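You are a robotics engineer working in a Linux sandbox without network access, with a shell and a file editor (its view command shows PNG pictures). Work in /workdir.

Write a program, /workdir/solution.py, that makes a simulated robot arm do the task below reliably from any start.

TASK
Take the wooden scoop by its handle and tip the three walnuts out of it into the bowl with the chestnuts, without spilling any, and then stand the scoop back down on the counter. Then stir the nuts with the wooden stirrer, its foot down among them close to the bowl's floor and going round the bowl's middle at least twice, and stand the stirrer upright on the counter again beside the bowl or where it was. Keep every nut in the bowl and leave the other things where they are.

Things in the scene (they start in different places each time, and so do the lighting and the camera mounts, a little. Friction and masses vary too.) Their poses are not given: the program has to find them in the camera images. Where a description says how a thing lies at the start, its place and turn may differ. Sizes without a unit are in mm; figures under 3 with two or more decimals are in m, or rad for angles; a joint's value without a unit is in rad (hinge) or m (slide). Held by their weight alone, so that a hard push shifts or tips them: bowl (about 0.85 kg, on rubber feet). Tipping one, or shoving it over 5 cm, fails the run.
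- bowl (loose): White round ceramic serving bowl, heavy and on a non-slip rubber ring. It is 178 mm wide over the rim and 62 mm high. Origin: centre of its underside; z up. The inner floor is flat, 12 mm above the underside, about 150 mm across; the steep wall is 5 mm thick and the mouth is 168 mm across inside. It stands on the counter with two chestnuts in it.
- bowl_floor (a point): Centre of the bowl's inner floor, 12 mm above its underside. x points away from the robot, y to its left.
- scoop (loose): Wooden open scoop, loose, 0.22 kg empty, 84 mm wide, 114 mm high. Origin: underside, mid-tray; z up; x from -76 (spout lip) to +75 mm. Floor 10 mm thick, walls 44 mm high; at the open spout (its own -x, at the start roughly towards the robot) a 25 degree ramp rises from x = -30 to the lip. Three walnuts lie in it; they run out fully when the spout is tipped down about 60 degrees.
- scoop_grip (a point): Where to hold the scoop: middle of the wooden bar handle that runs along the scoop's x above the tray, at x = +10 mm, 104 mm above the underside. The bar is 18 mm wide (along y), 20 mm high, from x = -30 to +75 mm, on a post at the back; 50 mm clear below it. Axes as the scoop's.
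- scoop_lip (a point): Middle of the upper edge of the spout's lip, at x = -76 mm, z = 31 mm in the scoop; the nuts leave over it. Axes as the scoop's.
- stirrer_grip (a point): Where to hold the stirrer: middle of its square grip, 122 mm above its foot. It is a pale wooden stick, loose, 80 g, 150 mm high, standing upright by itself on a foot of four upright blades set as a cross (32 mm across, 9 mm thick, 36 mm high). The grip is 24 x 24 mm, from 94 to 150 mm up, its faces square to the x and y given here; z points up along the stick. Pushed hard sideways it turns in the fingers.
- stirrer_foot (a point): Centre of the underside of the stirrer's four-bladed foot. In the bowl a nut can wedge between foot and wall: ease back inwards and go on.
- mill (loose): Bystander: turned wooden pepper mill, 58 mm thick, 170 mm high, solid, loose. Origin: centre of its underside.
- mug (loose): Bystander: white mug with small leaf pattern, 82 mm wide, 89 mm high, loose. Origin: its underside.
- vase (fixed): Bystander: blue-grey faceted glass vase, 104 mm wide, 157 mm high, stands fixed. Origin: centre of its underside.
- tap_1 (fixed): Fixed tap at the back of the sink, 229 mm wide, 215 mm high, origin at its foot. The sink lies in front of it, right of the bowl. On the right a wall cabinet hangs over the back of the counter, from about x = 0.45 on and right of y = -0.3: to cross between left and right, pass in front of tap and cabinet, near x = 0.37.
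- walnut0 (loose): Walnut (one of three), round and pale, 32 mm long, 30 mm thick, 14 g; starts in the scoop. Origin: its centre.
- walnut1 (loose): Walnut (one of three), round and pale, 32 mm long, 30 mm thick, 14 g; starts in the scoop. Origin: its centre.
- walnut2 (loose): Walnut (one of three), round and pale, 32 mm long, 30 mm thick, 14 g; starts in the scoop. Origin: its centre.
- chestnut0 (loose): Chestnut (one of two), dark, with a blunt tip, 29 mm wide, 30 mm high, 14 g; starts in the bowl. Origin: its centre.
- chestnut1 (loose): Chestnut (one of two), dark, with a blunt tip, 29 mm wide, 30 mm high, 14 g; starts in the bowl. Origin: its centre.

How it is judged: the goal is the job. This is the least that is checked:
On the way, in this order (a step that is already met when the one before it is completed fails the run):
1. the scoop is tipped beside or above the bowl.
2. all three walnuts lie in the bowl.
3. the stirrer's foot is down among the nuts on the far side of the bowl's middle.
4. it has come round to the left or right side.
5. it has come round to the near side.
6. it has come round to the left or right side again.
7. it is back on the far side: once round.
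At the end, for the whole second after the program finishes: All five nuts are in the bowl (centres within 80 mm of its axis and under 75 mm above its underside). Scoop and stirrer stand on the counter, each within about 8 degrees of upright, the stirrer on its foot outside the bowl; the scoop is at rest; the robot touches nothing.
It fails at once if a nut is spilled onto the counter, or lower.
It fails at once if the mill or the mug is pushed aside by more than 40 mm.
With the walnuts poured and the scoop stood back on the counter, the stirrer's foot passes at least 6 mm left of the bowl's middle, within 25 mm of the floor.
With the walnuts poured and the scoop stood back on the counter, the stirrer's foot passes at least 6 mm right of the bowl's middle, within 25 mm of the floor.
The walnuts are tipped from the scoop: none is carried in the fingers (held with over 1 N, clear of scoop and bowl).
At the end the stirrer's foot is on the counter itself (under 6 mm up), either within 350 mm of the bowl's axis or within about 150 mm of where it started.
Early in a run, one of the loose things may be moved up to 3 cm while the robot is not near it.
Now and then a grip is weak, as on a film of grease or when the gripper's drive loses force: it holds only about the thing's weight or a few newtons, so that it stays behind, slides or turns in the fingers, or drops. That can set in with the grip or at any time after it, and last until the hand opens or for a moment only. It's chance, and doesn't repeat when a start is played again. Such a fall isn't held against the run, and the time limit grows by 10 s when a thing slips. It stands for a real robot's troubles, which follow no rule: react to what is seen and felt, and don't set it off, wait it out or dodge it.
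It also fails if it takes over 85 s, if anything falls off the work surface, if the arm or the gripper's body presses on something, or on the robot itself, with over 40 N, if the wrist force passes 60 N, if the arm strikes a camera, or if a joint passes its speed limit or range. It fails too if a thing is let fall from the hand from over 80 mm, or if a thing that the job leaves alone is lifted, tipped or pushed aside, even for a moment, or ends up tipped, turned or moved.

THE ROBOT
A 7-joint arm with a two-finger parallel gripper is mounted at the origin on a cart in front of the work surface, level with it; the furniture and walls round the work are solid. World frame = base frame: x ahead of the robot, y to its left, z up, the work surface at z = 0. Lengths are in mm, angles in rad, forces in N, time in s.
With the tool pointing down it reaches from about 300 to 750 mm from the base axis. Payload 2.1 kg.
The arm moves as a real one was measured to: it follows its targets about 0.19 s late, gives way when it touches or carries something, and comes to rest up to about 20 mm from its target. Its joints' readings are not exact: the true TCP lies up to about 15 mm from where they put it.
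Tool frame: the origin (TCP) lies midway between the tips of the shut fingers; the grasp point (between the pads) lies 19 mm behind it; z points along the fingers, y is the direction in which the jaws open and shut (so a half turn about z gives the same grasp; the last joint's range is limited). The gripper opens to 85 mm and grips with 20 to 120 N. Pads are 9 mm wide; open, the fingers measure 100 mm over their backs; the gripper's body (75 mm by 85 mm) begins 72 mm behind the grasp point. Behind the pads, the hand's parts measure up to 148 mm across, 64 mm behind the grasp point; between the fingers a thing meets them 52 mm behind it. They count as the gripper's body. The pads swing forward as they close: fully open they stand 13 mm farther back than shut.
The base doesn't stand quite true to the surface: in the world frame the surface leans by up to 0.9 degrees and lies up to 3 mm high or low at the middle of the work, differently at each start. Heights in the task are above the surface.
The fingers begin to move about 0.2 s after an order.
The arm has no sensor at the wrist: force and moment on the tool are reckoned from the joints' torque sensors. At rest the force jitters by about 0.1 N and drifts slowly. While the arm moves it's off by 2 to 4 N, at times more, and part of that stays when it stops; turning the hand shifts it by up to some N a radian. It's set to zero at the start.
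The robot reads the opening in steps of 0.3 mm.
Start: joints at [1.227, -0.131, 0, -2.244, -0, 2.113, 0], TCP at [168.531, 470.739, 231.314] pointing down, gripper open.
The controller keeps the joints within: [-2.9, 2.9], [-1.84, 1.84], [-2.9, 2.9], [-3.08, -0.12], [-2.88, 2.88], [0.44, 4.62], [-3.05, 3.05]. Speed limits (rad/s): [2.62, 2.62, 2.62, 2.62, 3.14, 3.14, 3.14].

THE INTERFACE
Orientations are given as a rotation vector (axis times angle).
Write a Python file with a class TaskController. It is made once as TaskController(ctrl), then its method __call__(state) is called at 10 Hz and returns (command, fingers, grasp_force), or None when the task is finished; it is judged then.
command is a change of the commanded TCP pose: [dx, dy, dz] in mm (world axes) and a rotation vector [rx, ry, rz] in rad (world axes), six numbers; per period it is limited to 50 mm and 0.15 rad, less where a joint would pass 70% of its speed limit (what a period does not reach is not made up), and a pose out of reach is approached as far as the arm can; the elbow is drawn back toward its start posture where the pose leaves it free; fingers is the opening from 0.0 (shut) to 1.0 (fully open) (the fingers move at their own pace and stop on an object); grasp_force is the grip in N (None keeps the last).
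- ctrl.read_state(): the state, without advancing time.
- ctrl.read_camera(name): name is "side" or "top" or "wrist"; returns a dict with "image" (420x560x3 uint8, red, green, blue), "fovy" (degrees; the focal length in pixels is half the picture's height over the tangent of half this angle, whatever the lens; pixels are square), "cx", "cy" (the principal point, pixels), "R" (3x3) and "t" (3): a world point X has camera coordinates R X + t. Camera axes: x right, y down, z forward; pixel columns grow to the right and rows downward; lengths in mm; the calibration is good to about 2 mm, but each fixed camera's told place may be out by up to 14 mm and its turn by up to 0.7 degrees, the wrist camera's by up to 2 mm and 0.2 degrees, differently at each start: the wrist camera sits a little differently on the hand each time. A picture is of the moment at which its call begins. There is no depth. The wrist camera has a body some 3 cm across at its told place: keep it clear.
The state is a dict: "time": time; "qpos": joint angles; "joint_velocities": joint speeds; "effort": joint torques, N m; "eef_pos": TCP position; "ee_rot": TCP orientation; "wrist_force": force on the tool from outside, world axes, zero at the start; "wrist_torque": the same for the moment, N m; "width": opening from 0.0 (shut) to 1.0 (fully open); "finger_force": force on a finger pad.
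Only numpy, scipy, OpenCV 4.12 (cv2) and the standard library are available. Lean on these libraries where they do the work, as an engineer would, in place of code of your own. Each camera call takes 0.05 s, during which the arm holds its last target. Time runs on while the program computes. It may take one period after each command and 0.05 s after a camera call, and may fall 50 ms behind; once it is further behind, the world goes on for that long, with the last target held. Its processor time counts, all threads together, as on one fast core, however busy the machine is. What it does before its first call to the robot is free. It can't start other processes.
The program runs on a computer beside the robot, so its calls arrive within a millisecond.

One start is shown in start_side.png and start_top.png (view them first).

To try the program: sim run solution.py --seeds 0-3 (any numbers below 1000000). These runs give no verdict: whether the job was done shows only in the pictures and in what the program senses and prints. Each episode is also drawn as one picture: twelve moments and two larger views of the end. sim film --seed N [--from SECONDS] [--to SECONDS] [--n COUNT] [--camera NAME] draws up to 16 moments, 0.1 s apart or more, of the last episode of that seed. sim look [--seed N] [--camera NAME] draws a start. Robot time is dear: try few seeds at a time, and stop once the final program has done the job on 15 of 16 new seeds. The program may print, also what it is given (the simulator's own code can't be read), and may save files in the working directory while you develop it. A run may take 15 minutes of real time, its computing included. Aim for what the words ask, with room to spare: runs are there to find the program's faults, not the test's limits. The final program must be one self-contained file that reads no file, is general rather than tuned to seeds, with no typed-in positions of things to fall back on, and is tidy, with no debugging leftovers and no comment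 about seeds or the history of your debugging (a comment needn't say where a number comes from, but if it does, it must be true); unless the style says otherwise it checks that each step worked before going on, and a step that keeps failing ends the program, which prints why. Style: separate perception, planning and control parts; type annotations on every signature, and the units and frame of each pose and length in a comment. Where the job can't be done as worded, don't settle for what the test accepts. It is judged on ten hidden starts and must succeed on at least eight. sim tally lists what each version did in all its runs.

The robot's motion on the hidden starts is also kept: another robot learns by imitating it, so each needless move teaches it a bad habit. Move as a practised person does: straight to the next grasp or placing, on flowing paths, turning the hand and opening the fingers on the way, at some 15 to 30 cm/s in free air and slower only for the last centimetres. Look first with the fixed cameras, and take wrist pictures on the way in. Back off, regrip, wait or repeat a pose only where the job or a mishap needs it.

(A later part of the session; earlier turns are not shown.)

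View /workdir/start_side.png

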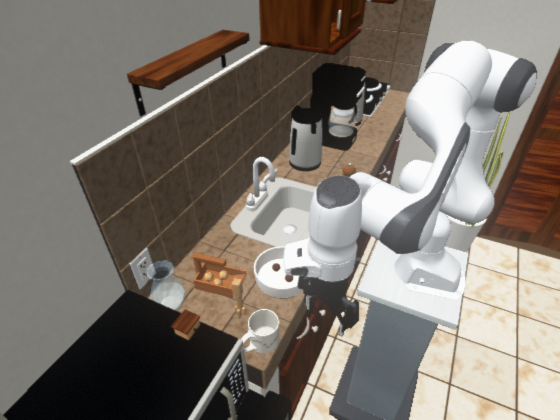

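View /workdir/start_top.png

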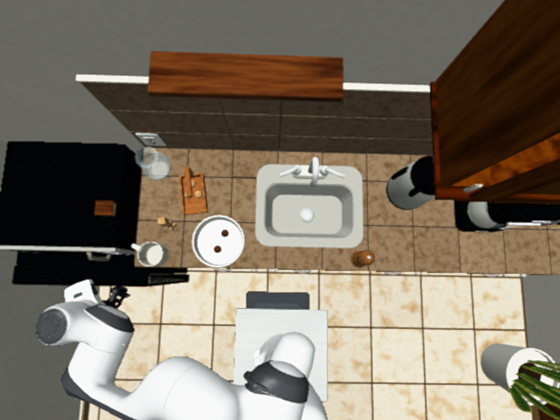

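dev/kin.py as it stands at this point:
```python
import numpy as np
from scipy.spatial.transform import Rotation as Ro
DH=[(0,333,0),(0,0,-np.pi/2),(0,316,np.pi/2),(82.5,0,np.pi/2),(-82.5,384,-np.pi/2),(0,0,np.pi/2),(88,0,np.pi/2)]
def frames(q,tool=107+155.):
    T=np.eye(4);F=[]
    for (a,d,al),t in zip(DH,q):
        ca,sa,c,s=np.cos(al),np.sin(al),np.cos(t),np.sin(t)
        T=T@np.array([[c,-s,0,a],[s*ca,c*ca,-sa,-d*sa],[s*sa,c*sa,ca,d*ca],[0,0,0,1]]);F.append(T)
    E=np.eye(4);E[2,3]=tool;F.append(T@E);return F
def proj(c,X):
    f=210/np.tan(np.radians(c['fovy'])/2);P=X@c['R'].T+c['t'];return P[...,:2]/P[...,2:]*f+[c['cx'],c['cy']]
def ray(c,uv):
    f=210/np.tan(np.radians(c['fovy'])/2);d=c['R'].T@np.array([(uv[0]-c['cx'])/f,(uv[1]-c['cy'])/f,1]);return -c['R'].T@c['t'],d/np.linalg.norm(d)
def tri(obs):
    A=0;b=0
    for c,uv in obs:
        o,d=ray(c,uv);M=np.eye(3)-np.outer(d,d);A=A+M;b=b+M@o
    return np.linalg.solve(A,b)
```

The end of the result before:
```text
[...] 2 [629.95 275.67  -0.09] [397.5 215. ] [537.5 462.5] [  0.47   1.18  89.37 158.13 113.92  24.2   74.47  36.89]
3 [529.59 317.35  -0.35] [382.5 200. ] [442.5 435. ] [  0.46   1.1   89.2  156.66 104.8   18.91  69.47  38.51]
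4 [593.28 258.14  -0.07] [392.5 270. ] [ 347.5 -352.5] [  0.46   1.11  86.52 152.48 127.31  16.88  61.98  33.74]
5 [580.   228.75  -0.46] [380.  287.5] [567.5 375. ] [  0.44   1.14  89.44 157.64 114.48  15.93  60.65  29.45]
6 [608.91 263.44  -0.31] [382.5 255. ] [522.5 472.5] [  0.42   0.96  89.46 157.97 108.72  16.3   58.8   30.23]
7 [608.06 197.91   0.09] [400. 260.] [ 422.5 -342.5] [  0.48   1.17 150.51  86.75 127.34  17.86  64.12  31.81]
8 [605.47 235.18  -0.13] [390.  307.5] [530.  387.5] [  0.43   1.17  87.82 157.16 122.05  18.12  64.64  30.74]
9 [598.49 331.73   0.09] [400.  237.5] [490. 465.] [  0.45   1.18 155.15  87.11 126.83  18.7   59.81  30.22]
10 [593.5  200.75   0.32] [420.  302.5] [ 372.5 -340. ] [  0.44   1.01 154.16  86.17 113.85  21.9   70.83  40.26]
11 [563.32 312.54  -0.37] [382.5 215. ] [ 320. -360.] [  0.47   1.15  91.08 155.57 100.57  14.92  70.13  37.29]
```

```bash
cd /workdir; (sed '/^if __name__/,$d' dev/top.py; cat <<'E'
import pickle,time
from scipy.spatial.transform import Rotation as Ro
D=Ro.from_euler('x',np.pi)
class TaskController:
    def __init__(s,ctrl): s.c=ctrl;s.g=s.run();s.log=[];s.im=[]
    def __call__(s,st):
        s.st=st
        r=next(s.g,None)
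        s.log.append((st,s.p.copy(),s.R.as_rotvec()))
        if r is None: pickle.dump((s.log,s.im,s.sv),open('/workdir/data/p_%d_%d.pkl'%(s.sv[0][0],s.sv[0][1]),'wb'))
        return r
    def go(s,p,R,T,hold=5,cam=3):
        p0,R0=s.p.copy(),s.R;w=(R*R0.inv()).as_rotvec();n=int(T*10)
        for i in range(1,n+hold+1):
            u=min(1,i/n);u=u*u*(3-2*u)
            pn=p0+u*(p-p0);Rn=Ro.from_rotvec(u*w)*R0
            c=np.r_[pn-s.p,(Rn*s.R.inv()).as_rotvec()];s.p,s.R=pn,Rn
            if (cam and i%cam==0) or i==n+hold: s.im.append((s.c.read_state(),s.c.read_camera('wrist')))
            yield c,.7,None
    def run(s):
        s.p=s.st['eef_pos'].copy();s.R=Ro.from_rotvec(s.st['ee_rot'])
        s.sv=sc,bowl,stir,_=survey(s.c.read_camera('top'));print(sc,bowl,stir)
        R=Ro.from_euler('z',sc[2])*Ro.from_euler('y',-.12)*D
        yield from s.go(np.r_[sc[:2]-[25,0],235],R,2.4)
        yield from s.go(np.r_[sc[:2]-[5,0],140],R,1,cam=4)
        yield from s.go(np.r_[bowl+[20,0],250],D,1.5,cam=0)
        yield from s.go(np.r_[stir,240],D,1.5 if stir[1]>0 else 3,cam=5)
        yield from s.go(np.r_[stir,180],D,.8,cam=0)
E
) > dev/probe1.py; sim run dev/probe1.py --seeds 0,1,10; ls data
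```

```text
seed 0: ran (12.05 s)
  peaks (forces smoothed over 0.04 s; joint_speed as a share of its limit): {'wrist_N': 0.88, 'joint_speed': 0.25}
  printed:
    [ 6.21020050e+02  2.86757278e+02 -1.14876652e-01] [397.5 240. ] [505.  432.5]
seed 1: ran (13.7 s)
  peaks (forces smoothed over 0.04 s; joint_speed as a share of its limit): {'wrist_N': 1.53, 'joint_speed': 0.24}
  printed:
    [ 5.77008152e+02  2.54590149e+02 -9.06598625e-02] [377.5 325. ] [ 405.  -357.5]
seed 10: ran (13.7 s)
  peaks (forces smoothed over 0.04 s; joint_speed as a share of its limit): {'wrist_N': 1.55, 'joint_speed': 0.22}
  printed:
    [5.93500023e+02 2.00750046e+02 3.21750539e-01] [420.  302.5] [ 372.5 -340. ]
seed 0 drawn, picture: /workdir/pics/film_15_0.png
seed 1 drawn, picture: /workdir/pics/film_15_1.png
seed 10 drawn, picture: /workdir/pics/film_15_10.png
3 run
p_577_254.pkl
p_593_200.pkl
p_621_286.pkl
s0.pkl
s1.pkl
s10.pkl
s11.pkl
s2.pkl
s3.pkl
s4.pkl
s5.pkl
s6.pkl
s7.pkl
s8.pkl
s9.pkl
```

```bash
cd /workdir; cat > dev/m6.py <<'E'
import pickle,cv2,sys;sys.path.insert(0,'dev')
from kin import *
np.set_printoptions(precision=1,suppress=True,linewidth=170)
log,im,sv=pickle.load(open('data/p_621_286.pkl','rb'))
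for st,p,r in log:
    print('%.2f'%st['time'],p,st['eef_pos']-p,(Ro.from_rotvec(st['ee_rot'])*Ro.from_rotvec(r).inv()).as_rotvec(degrees=True),st['wrist_force'],round(st['width'],2))
print(len(im))
for st,c in im:
    Re=Ro.from_rotvec(st['ee_rot']).as_matrix();print(st['time'],Re.T@(-c['R'].T@c['t']-st['eef_pos']))
I=[c['image'][...,::-1] for _,c in im]
I=[I[i] for i in (3,4,5,6,9,11,13,14,-3,-2,-1,-1)]
cv2.imwrite('dev/t.png',np.vstack([np.hstack(I[i:i+3]) for i in (0,3,6,9)]))
E
python3 dev/m6.py
```

View /workdir/dev/t.png

View /workdir/pics/film_15_0.png

```text
0.00 [170.6 469.5 228.3] [-2.2  0.9 -0. ] [-0.   0.   0.4] [0. 0. 0.] 1.0
0.15 [176.8 466.8 228.4] [-8.4  3.6 -0.1] [-0.1  0.1  1.5] [-0.  0. -0.] 1.0
0.25 [186.8 462.5 228.6] [-18.2   7.9  -0.3] [-0.2  0.3  3.3] [-0.3  0.  -0. ] 1.0
0.40 [200.1 456.8 228.8] [-28.   12.3  -0.5] [-0.3  0.5  5.2] [-0.6 -0.5  0.2] 0.76
0.50 [216.4 449.8 229. ] [-38.6  17.2  -0.8] [-0.4  0.8  7.3] [-1.  -0.5 -0.7] 0.7
0.60 [235.2 441.7 229.3] [-47.9  21.5  -1. ] [-0.6  1.2  9. ] [-0.8  0.  -1.4] 0.7
0.75 [256.3 432.7 229.7] [-48.4  21.7  -1.4] [-0.7  1.5  9.4] [ 0.5  0.8 -1.2] 0.7
0.85 [279.3 422.8 230. ] [-57.4  25.2  -1.8] [-0.9  1.8 11.1] [0.3 0.6 0.3] 0.7
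0.95 [303.7 412.3 230.4] [-64.9  28.4  -1.8] [-1.   1.9 12.3] [ 0.1 -0.1 -0.4] 0.7
1.10 [329.3 401.3 230.8] [-60.7  25.1  -1.5] [-0.8  1.8 11.8] [ 1.3 -0.4 -0.7] 0.7
1.20 [355.5 390.  231.2] [-69.4  27.1  -1.5] [-0.8  1.9 13.2] [ 1.4  0.7 -0.7] 0.7
1.30 [382.2 378.6 231.6] [-76.3  28.   -1.5] [-0.7  1.9 14. ] [-0.  -0.6  0.7] 0.7
1.45 [408.9 367.1 232.1] [-69.6  22.1  -1.2] [-0.5  1.7 12.8] [ 2.4 -0.7 -0.6] 0.7
1.55 [435.2 355.8 232.5] [-76.2  24.   -1.2] [-0.4  1.8 13.8] [ 1.1 -0.7 -0.5] 0.7
1.65 [460.7 344.9 232.9] [-79.9  25.6  -0.8] [-0.4  1.8 14.1] [ 3.3 -0.1 -1.3] 0.7
1.80 [485.2 334.4 233.3] [-68.7  20.3  -0.4] [-0.3  1.5 12.3] [ 3.4 -2.  -0.8] 0.7
1.90 [508.1 324.5 233.6] [-71.4  20.9  -0.9] [-0.4  1.6 12.8] [ 2.8 -1.7 -0.9] 0.7
2.00 [529.2 315.5 233.9] [-71.2  20.9  -0.8] [-0.5  1.4 12.5] [ 2.4 -0.8 -1.5] 0.7
2.15 [548.1 307.3 234.2] [-56.8  14.2  -0.3] [-0.7  0.9 10.4] [ 2.9 -1.7 -1.6] 0.7
2.25 [564.3 300.4 234.5] [-54.8  13.3  -0.9] [-1.   0.7 10.2] [ 1.6 -2.2 -0.3] 0.7
2.35 [577.6 294.6 234.7] [-50.3  12.2  -0.9] [-1.   0.4  9.3] [ 2.8 -3.1 -1.5] 0.7
2.50 [587.6 290.4 234.9] [-34.5   6.9  -1. ] [-0.8 -0.2  7. ] [ 3.6 -3.7 -1.3] 0.7
2.60 [593.9 287.7 235. ] [-27.9   5.2  -1.8] [-0.7 -0.4  6. ] [ 3.7 -3.4 -0.6] 0.7
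2.70 [596.  286.8 235. ] [-18.6   2.6  -2.1] [-0.6 -0.8  4.4] [ 3.1 -3.6 -0.8] 0.7
2.85 [596.  286.8 235. ] [-4.9 -1.8 -2.4] [-0.5 -1.2  2.4] [ 3.1 -4.4 -0.1] 0.7
2.95 [596.  286.8 235. ] [-0.1 -3.5 -2.9] [-0.5 -1.3  1.7] [ 3.8 -3.7  0.2] 0.7
3.05 [596.  286.8 235. ] [ 1.9 -3.6 -3.2] [-0.5 -1.3  1.4] [ 4.1 -3.4 -0.4] 0.7
3.20 [596.  286.8 235. ] [ 2.  -2.2 -3. ] [-0.4 -1.3  1.2] [ 3.9 -3.8 -0.5] 0.7
3.30 [596.  286.8 235. ] [ 1.8 -1.4 -2.8] [-0.3 -1.2  1.2] [ 3.9 -3.7 -0.2] 0.7
3.45 [596.6 286.8 232.3] [ 1.1 -0.6 -0.2] [-0.1 -1.2  1.2] [ 3.6 -3.8 -0.1] 0.7
3.55 [598.1 286.8 225.1] [-0.5 -0.5  6.9] [-0.1 -1.1  1.1] [ 3.4 -3.6 -0. ] 0.7
3.65 [600.3 286.8 214.5] [-2.9 -0.4 17. ] [ 0.  -1.1  1.1] [ 3.4 -3.7 -0. ] 0.7
3.75 [603.1 286.8 201.6] [-5.8 -0.6 27.8] [-0.  -0.9  1.1] [ 3.2 -3.3 -0.3] 0.7
3.90 [606.  286.8 187.5] [-9.6 -2.3 32.6] [-0.4 -0.2  1. ] [ 3.1 -4.   0.2] 0.7
4.00 [609.  286.8 173.4] [-11.7  -3.1  38.4] [-0.6  0.2  0.9] [ 1.9 -3.   0.8] 0.7
4.10 [611.7 286.8 160.5] [-11.2  -2.9  40.8] [-0.7  0.2  0.9] [ 2.5 -2.9  0.5] 0.7
4.20 [613.9 286.8 149.9] [-9.6 -2.6 38.2] [-0.8  0.1  0.9] [ 2.9 -2.6  0.5] 0.7
4.35 [615.5 286.8 142.7] [-6.  -2.9 24. ] [-1.   0.2  0.8] [ 2.7 -4.  -2.3] 0.7
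4.45 [616.  286.8 140. ] [-4.5 -3.1 15.5] [-1.1  0.2  0.8] [ 3.  -3.8 -1.6] 0.7
4.55 [616.  286.8 140. ] [-2.8 -3.1  6.9] [-1.1  0.2  0.8] [ 3.1 -3.8 -0.2] 0.7
4.65 [616.  286.8 140. ] [-1.9 -3.1  0.9] [-1.1  0.3  0.8] [ 2.4 -4.  -0.5] 0.7
4.80 [616.  286.8 140. ] [-1.6 -2.9 -2.4] [-1.   0.4  0.8] [ 2.4 -3.7 -0.4] 0.7
4.90 [616.  286.8 140. ] [-1.6 -2.7 -2.4] [-0.9  0.4  0.8] [ 2.3 -3.8 -0.1] 0.7
5.00 [616.  286.8 140. ] [-1.7 -2.3 -2.5] [-0.9  0.4  0.8] [ 2.2 -3.8 -0.2] 0.7
5.15 [613.5 286.2 141.4] [ 0.6 -1.3 -4.1] [-0.7  0.4  0.7] [ 2.2 -4.  -0.2] 0.7
5.25 [606.4 284.5 145.3] [ 7.7  0.5 -8.1] [-0.7  0.2  0.5] [ 2.1 -4.2 -0. ] 0.7
5.35 [595.4 281.9 151.4] [ 18.5   3.4 -14.4] [-0.7 -0.2  0.2] [ 2.3 -3.9 -0.1] 0.7
5.45 [581.2 278.6 159.3] [ 32.3   7.6 -22. ] [-0.6 -0.7 -0.3] [ 2.6 -4.2 -0.2] 0.7
5.55 [564.6 274.6 168.5] [ 46.6  12.3 -29.3] [-0.5 -1.2 -0.7] [ 3.3 -3.8 -0.6] 0.7
5.65 [546.1 270.3 178.7] [ 58.5  16.8 -35.2] [-0.3 -1.7 -1.2] [ 2.8 -3.7 -0.9] 0.7
5.75 [526.7 265.7 189.5] [ 67.5  20.6 -38.8] [-0.  -2.2 -1.6] [ 4.1 -3.7 -0.3] 0.7
5.85 [506.8 261.  200.5] [ 72.4  23.  -40. ] [ 0.1 -2.4 -1.9] [ 3.8 -2.5 -1.2] 0.7
5.95 [487.4 256.5 211.3] [ 73.7  24.  -39.1] [ 0.2 -2.4 -2.3] [ 4.1 -4.  -1. ] 0.7
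6.05 [469.  252.1 221.5] [ 72.1  24.1 -36.6] [ 0.2 -2.3 -2.5] [ 2.8 -2.8 -0.7] 0.7
6.15 [452.3 248.2 230.7] [ 68.1  23.3 -33.1] [ 0.2 -2.1 -2.6] [ 3.6 -2.6 -0.5] 0.7
6.25 [438.1 244.9 238.6] [ 62.   21.5 -29. ] [ 0.1 -1.9 -2.5] [ 3.1 -3.5 -1. ] 0.7
6.35 [427.1 242.3 244.7] [ 54.   18.8 -24.1] [-0.  -1.6 -2.3] [ 3.4 -2.6 -0.2] 0.7
6.45 [420.  240.6 248.6] [ 44.   15.5 -18.5] [-0.1 -1.4 -2. ] [ 2.8 -3.   0. ] 0.7
6.55 [417.5 240.  250. ] [ 32.2  11.6 -11.8] [-0.2 -1.1 -1.6] [ 2.1 -3.4 -0.1] 0.7
6.65 [417.5 240.  250. ] [21.1  7.9 -5.7] [-0.2 -1.  -1.2] [ 2.5 -3.  -0. ] 0.7
6.75 [417.5 240.  250. ] [13.9  5.5 -1.7] [-0.2 -0.9 -1. ] [ 2.3 -2.3 -0.3] 0.7
6.85 [417.5 240.  250. ] [10.5  4.2 -0.2] [-0.1 -1.  -0.9] [ 2.  -2.3 -0.9] 0.7
6.95 [417.5 240.  250. ] [ 9.1  3.6 -0.7] [-0.2 -0.9 -0.8] [ 2.  -2.1 -0.5] 0.7
7.05 [417.5 240.  250. ] [ 8.4  3.2 -1.5] [-0.2 -0.8 -0.8] [ 2.  -2.4 -1. ] 0.7
7.20 [418.6 242.5 249.9] [ 6.9  0.7 -1.8] [-0.2 -0.8 -0.8] [ 2.1 -1.9 -0.8] 0.7
7.30 [421.8 249.4 249.5] [ 3.7 -6.1 -1.4] [-0.3 -0.8 -0.8] [ 2.2 -2.2 -0.9] 0.7
7.40 [426.6 260.  249. ] [ -1.4 -16.3  -0.9] [-0.3 -0.8 -0.7] [ 2.4 -2.5 -0.8] 0.7
7.50 [432.8 273.8 248.2] [ -8.5 -28.6  -0.2] [-0.3 -0.8 -0.5] [ 3.  -2.7 -0.8] 0.7
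7.60 [440.2 289.9 247.4] [-16.4 -41.    0.7] [-0.4 -0.9 -0.1] [ 3.1 -2.8 -1.2] 0.7
7.75 [448.3 307.8 246.5] [-20.6 -46.5   2.3] [-0.3 -1.   0.7] [ 3.4 -2.2 -1.2] 0.7
7.85 [456.9 326.6 245.5] [-24.3 -55.4   3. ] [-0.3 -1.1  0.9] [ 3.6 -3.2 -0.4] 0.7
7.95 [465.6 345.9 244.5] [-26.1 -61.    3.8] [-0.2 -1.3  1. ] [ 2.8 -3.6 -0.6] 0.7
8.05 [474.2 364.7 243.5] [-26.4 -62.3   4.4] [ 0.  -1.6  1. ] [ 3.6 -2.8 -0.1] 0.7
8.15 [482.3 382.6 242.6] [-25.8 -60.2   4.1] [ 0.2 -1.7  1. ] [ 3.  -3.1 -0.1] 0.7
8.30 [489.7 398.7 241.8] [-21.4 -47.5   1.9] [ 0.4 -1.6  1. ] [ 2.3 -2.8  0.6] 0.7
8.40 [495.9 412.5 241. ] [-20.9 -46.4   0.2] [ 0.4 -1.4  1. ] [ 1.7 -3.2  0. ] 0.7
8.50 [500.7 423.1 240.5] [-18.9 -42.4  -0.2] [ 0.5 -1.2  1. ] [ 3.4 -3.  -0.3] 0.7
8.60 [503.9 430.  240.1] [-15.5 -34.5  -0.1] [ 0.6 -1.1  1. ] [ 3.2 -3.6 -0.9] 0.7
8.70 [505.  432.5 240. ] [-10.8 -23.2  -0.6] [ 0.7 -1.   1. ] [ 2.5 -2.8 -0. ] 0.7
8.85 [505.  432.5 240. ] [-3.9 -8.1 -2.6] [ 0.7 -0.9  1. ] [ 3.  -2.1 -0.4] 0.7
8.95 [505.  432.5 240. ] [-0.9 -3.  -4.2] [ 0.7 -0.8  1. ] [ 2.3 -2.9 -0.5] 0.7
9.05 [505.  432.5 240. ] [ 1.1 -0.9 -4.9] [ 0.7 -0.7  1. ] [ 2.1 -3.7 -0.7] 0.7
9.15 [505.  432.5 240. ] [ 1.9 -0.2 -4.7] [ 0.7 -0.7  1. ] [ 2.  -3.7 -0.5] 0.7
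9.25 [505.  432.5 240. ] [ 2.1 -0.1 -4. ] [ 0.7 -0.7  1. ] [ 1.9 -3.9 -0.1] 0.7
9.40 [505.  432.5 237.4] [ 2.3  0.1 -0.8] [ 0.7 -0.7  1. ] [ 2.2 -3.7 -0.2] 0.7
9.50 [505.  432.5 230.6] [2.3 0.  6. ] [ 0.7 -0.7  1. ] [ 2.1 -3.7 -0.3] 0.7
9.60 [505.  432.5 221. ] [ 2.2  0.  15.4] [ 0.7 -0.7  1. ] [ 2.  -3.8  0.1] 0.7
9.70 [505.  432.5 210. ] [ 2.  -0.  24.7] [ 0.6 -0.6  1. ] [ 2.1 -4.4  0.3] 0.7
9.80 [505.  432.5 199. ] [ 1.3 -0.4 31. ] [ 0.4 -0.3  1. ] [ 2.6 -4.3  0.7] 0.7
9.90 [505.  432.5 189.4] [ 0.3 -1.  32.5] [0.  0.1 1. ] [ 2.4 -4.1  1.4] 0.7
10.00 [505.  432.5 182.6] [ 0.5 -0.8 28.4] [-0.1  0.3  1. ] [ 2.1 -4.7  0.4] 0.7
10.10 [505.  432.5 180. ] [ 0.7 -0.6 18.9] [-0.2  0.4  1. ] [ 2.9 -2.7  0.7] 0.7
10.20 [505.  432.5 180. ] [ 0.7 -0.6  8.3] [-0.3  0.5  1. ] [ 3.  -3.1 -1. ] 0.7
10.30 [505.  432.5 180. ] [ 0.6 -0.8  1. ] [-0.4  0.6  1. ] [ 3.6 -3.7 -0.8] 0.7
10.40 [505.  432.5 180. ] [ 0.5 -0.9 -2. ] [-0.4  0.6  1. ] [ 3.2 -3.4 -0.5] 0.7
10.50 [505.  432.5 180. ] [ 0.7 -0.8 -2. ] [-0.4  0.6  1. ] [ 3.2 -3.2 -0. ] 0.7
10.60 [505.  432.5 180. ] [ 0.8 -0.8 -2. ] [-0.4  0.6  1. ] [ 3.2 -3.2 -0. ] 0.7
10.75 [505.  432.5 180. ] [ 0.9 -0.8 -2. ] [-0.4  0.6  1. ] [ 3.1 -3.3  0.2] 0.7
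20
0.25 [ -85.    22.7 -171.7]
0.6 [ -85.    22.7 -171.7]
0.95 [ -85.    22.7 -171.7]
1.3 [ -85.    22.7 -171.7]
1.65 [ -84.9   22.7 -171.7]
2.0 [ -85.    22.7 -171.7]
2.35 [ -85.    22.7 -171.7]
2.7 [ -84.9   22.7 -171.7]
3.05 [ -85.    22.7 -171.7]
3.3 [ -85.    22.7 -171.7]
3.75 [ -85.    22.7 -171.7]
4.2 [ -85.    22.7 -171.7]
4.65 [ -85.    22.7 -171.7]
5.0 [ -85.    22.7 -171.7]
7.05 [ -84.9   22.7 -171.7]
7.6 [ -85.    22.7 -171.7]
8.15 [ -84.9   22.7 -171.7]
8.7 [ -84.9   22.7 -171.7]
9.25 [ -85.    22.7 -171.7]
10.6 [ -85.    22.7 -171.7]
```

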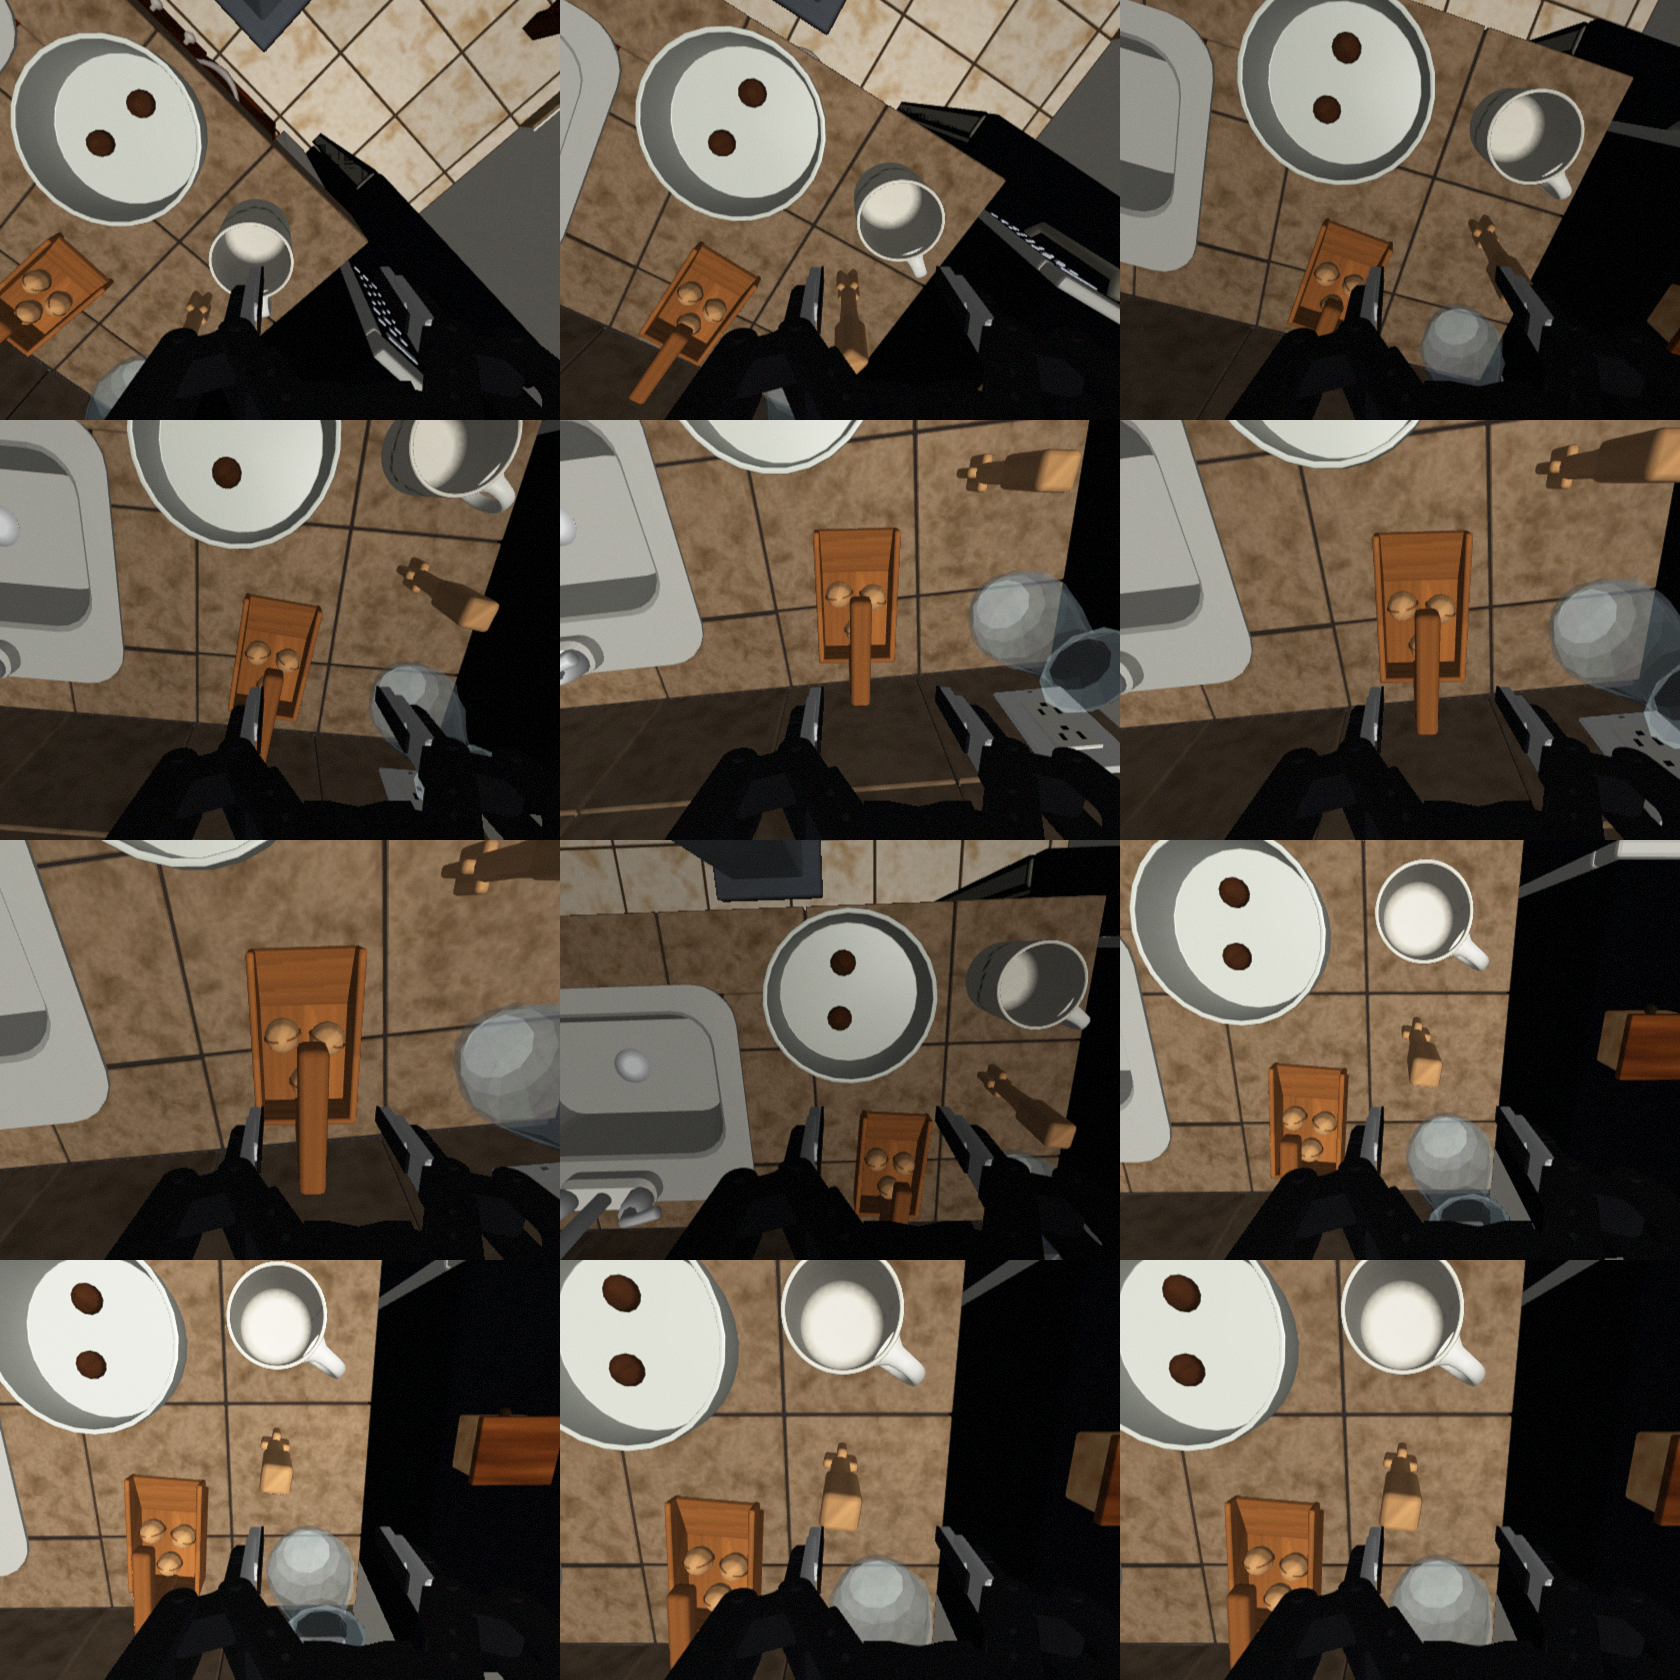

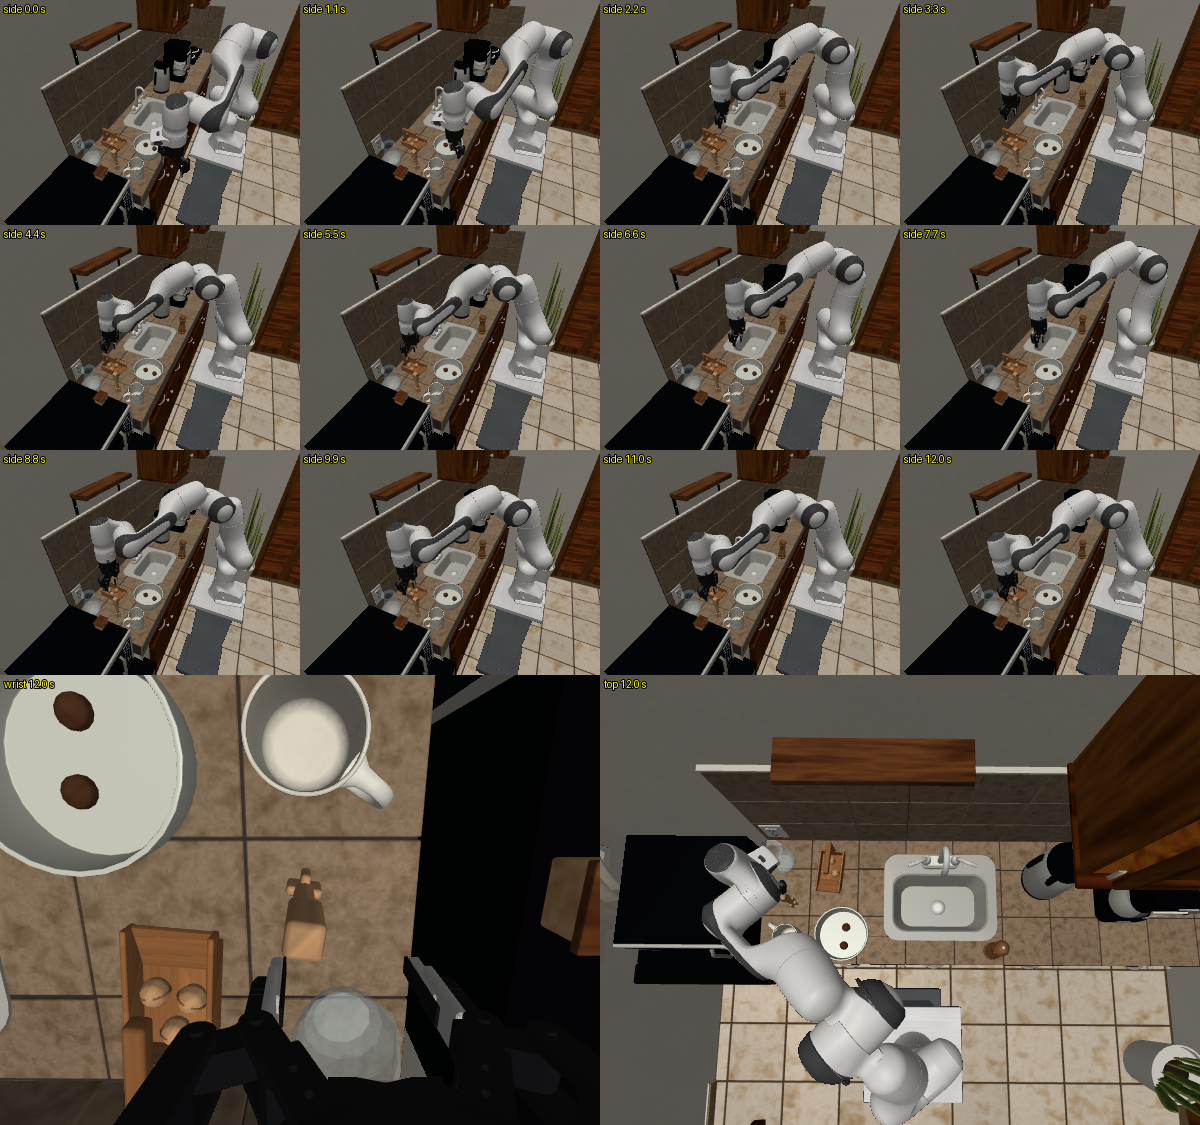

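```bash
cd /workdir; cat > dev/m7.py <<'E'
import pickle,cv2,sys;sys.path.insert(0,'dev')
from kin import *
def crop(c,X,w=120,k=3.5):
    u,v=proj(c,np.array(X,float));M=np.array([[k,0,300-u*k],[0,k,300-v*k]])
    im=cv2.warpAffine(c['image'][...,::-1].copy(),M,(600,600),flags=cv2.INTER_CUBIC)
    return (255*(im/255.)**.75).astype('u1')
L=[]
for f in ('p_621_286','p_577_254','p_593_200'):
    log,im,(sc,b,s,_)=pickle.load(open(f'data/{f}.pkl','rb'))
    L.append(np.hstack([crop(im[4][1],[*sc[:2],50]),crop(im[13][1],[*sc[:2],60],k=2.2),crop(im[-1][1],[*s,110],k=5)]))
cv2.imwrite('dev/t.png',np.vstack(L))
log,im,(sc,b,s,_)=pickle.load(open(f'data/p_621_286.pkl','rb'))
cv2.imwrite('dev/s.png',np.hstack([crop(im[9][1],[*s,90],k=4),crop(im[6][1],[*s,90],k=4),crop(im[4][1],[*b,50],k=2.8)]))
E
python3 dev/m7.py
```

View /workdir/dev/t.png

View /workdir/dev/s.png

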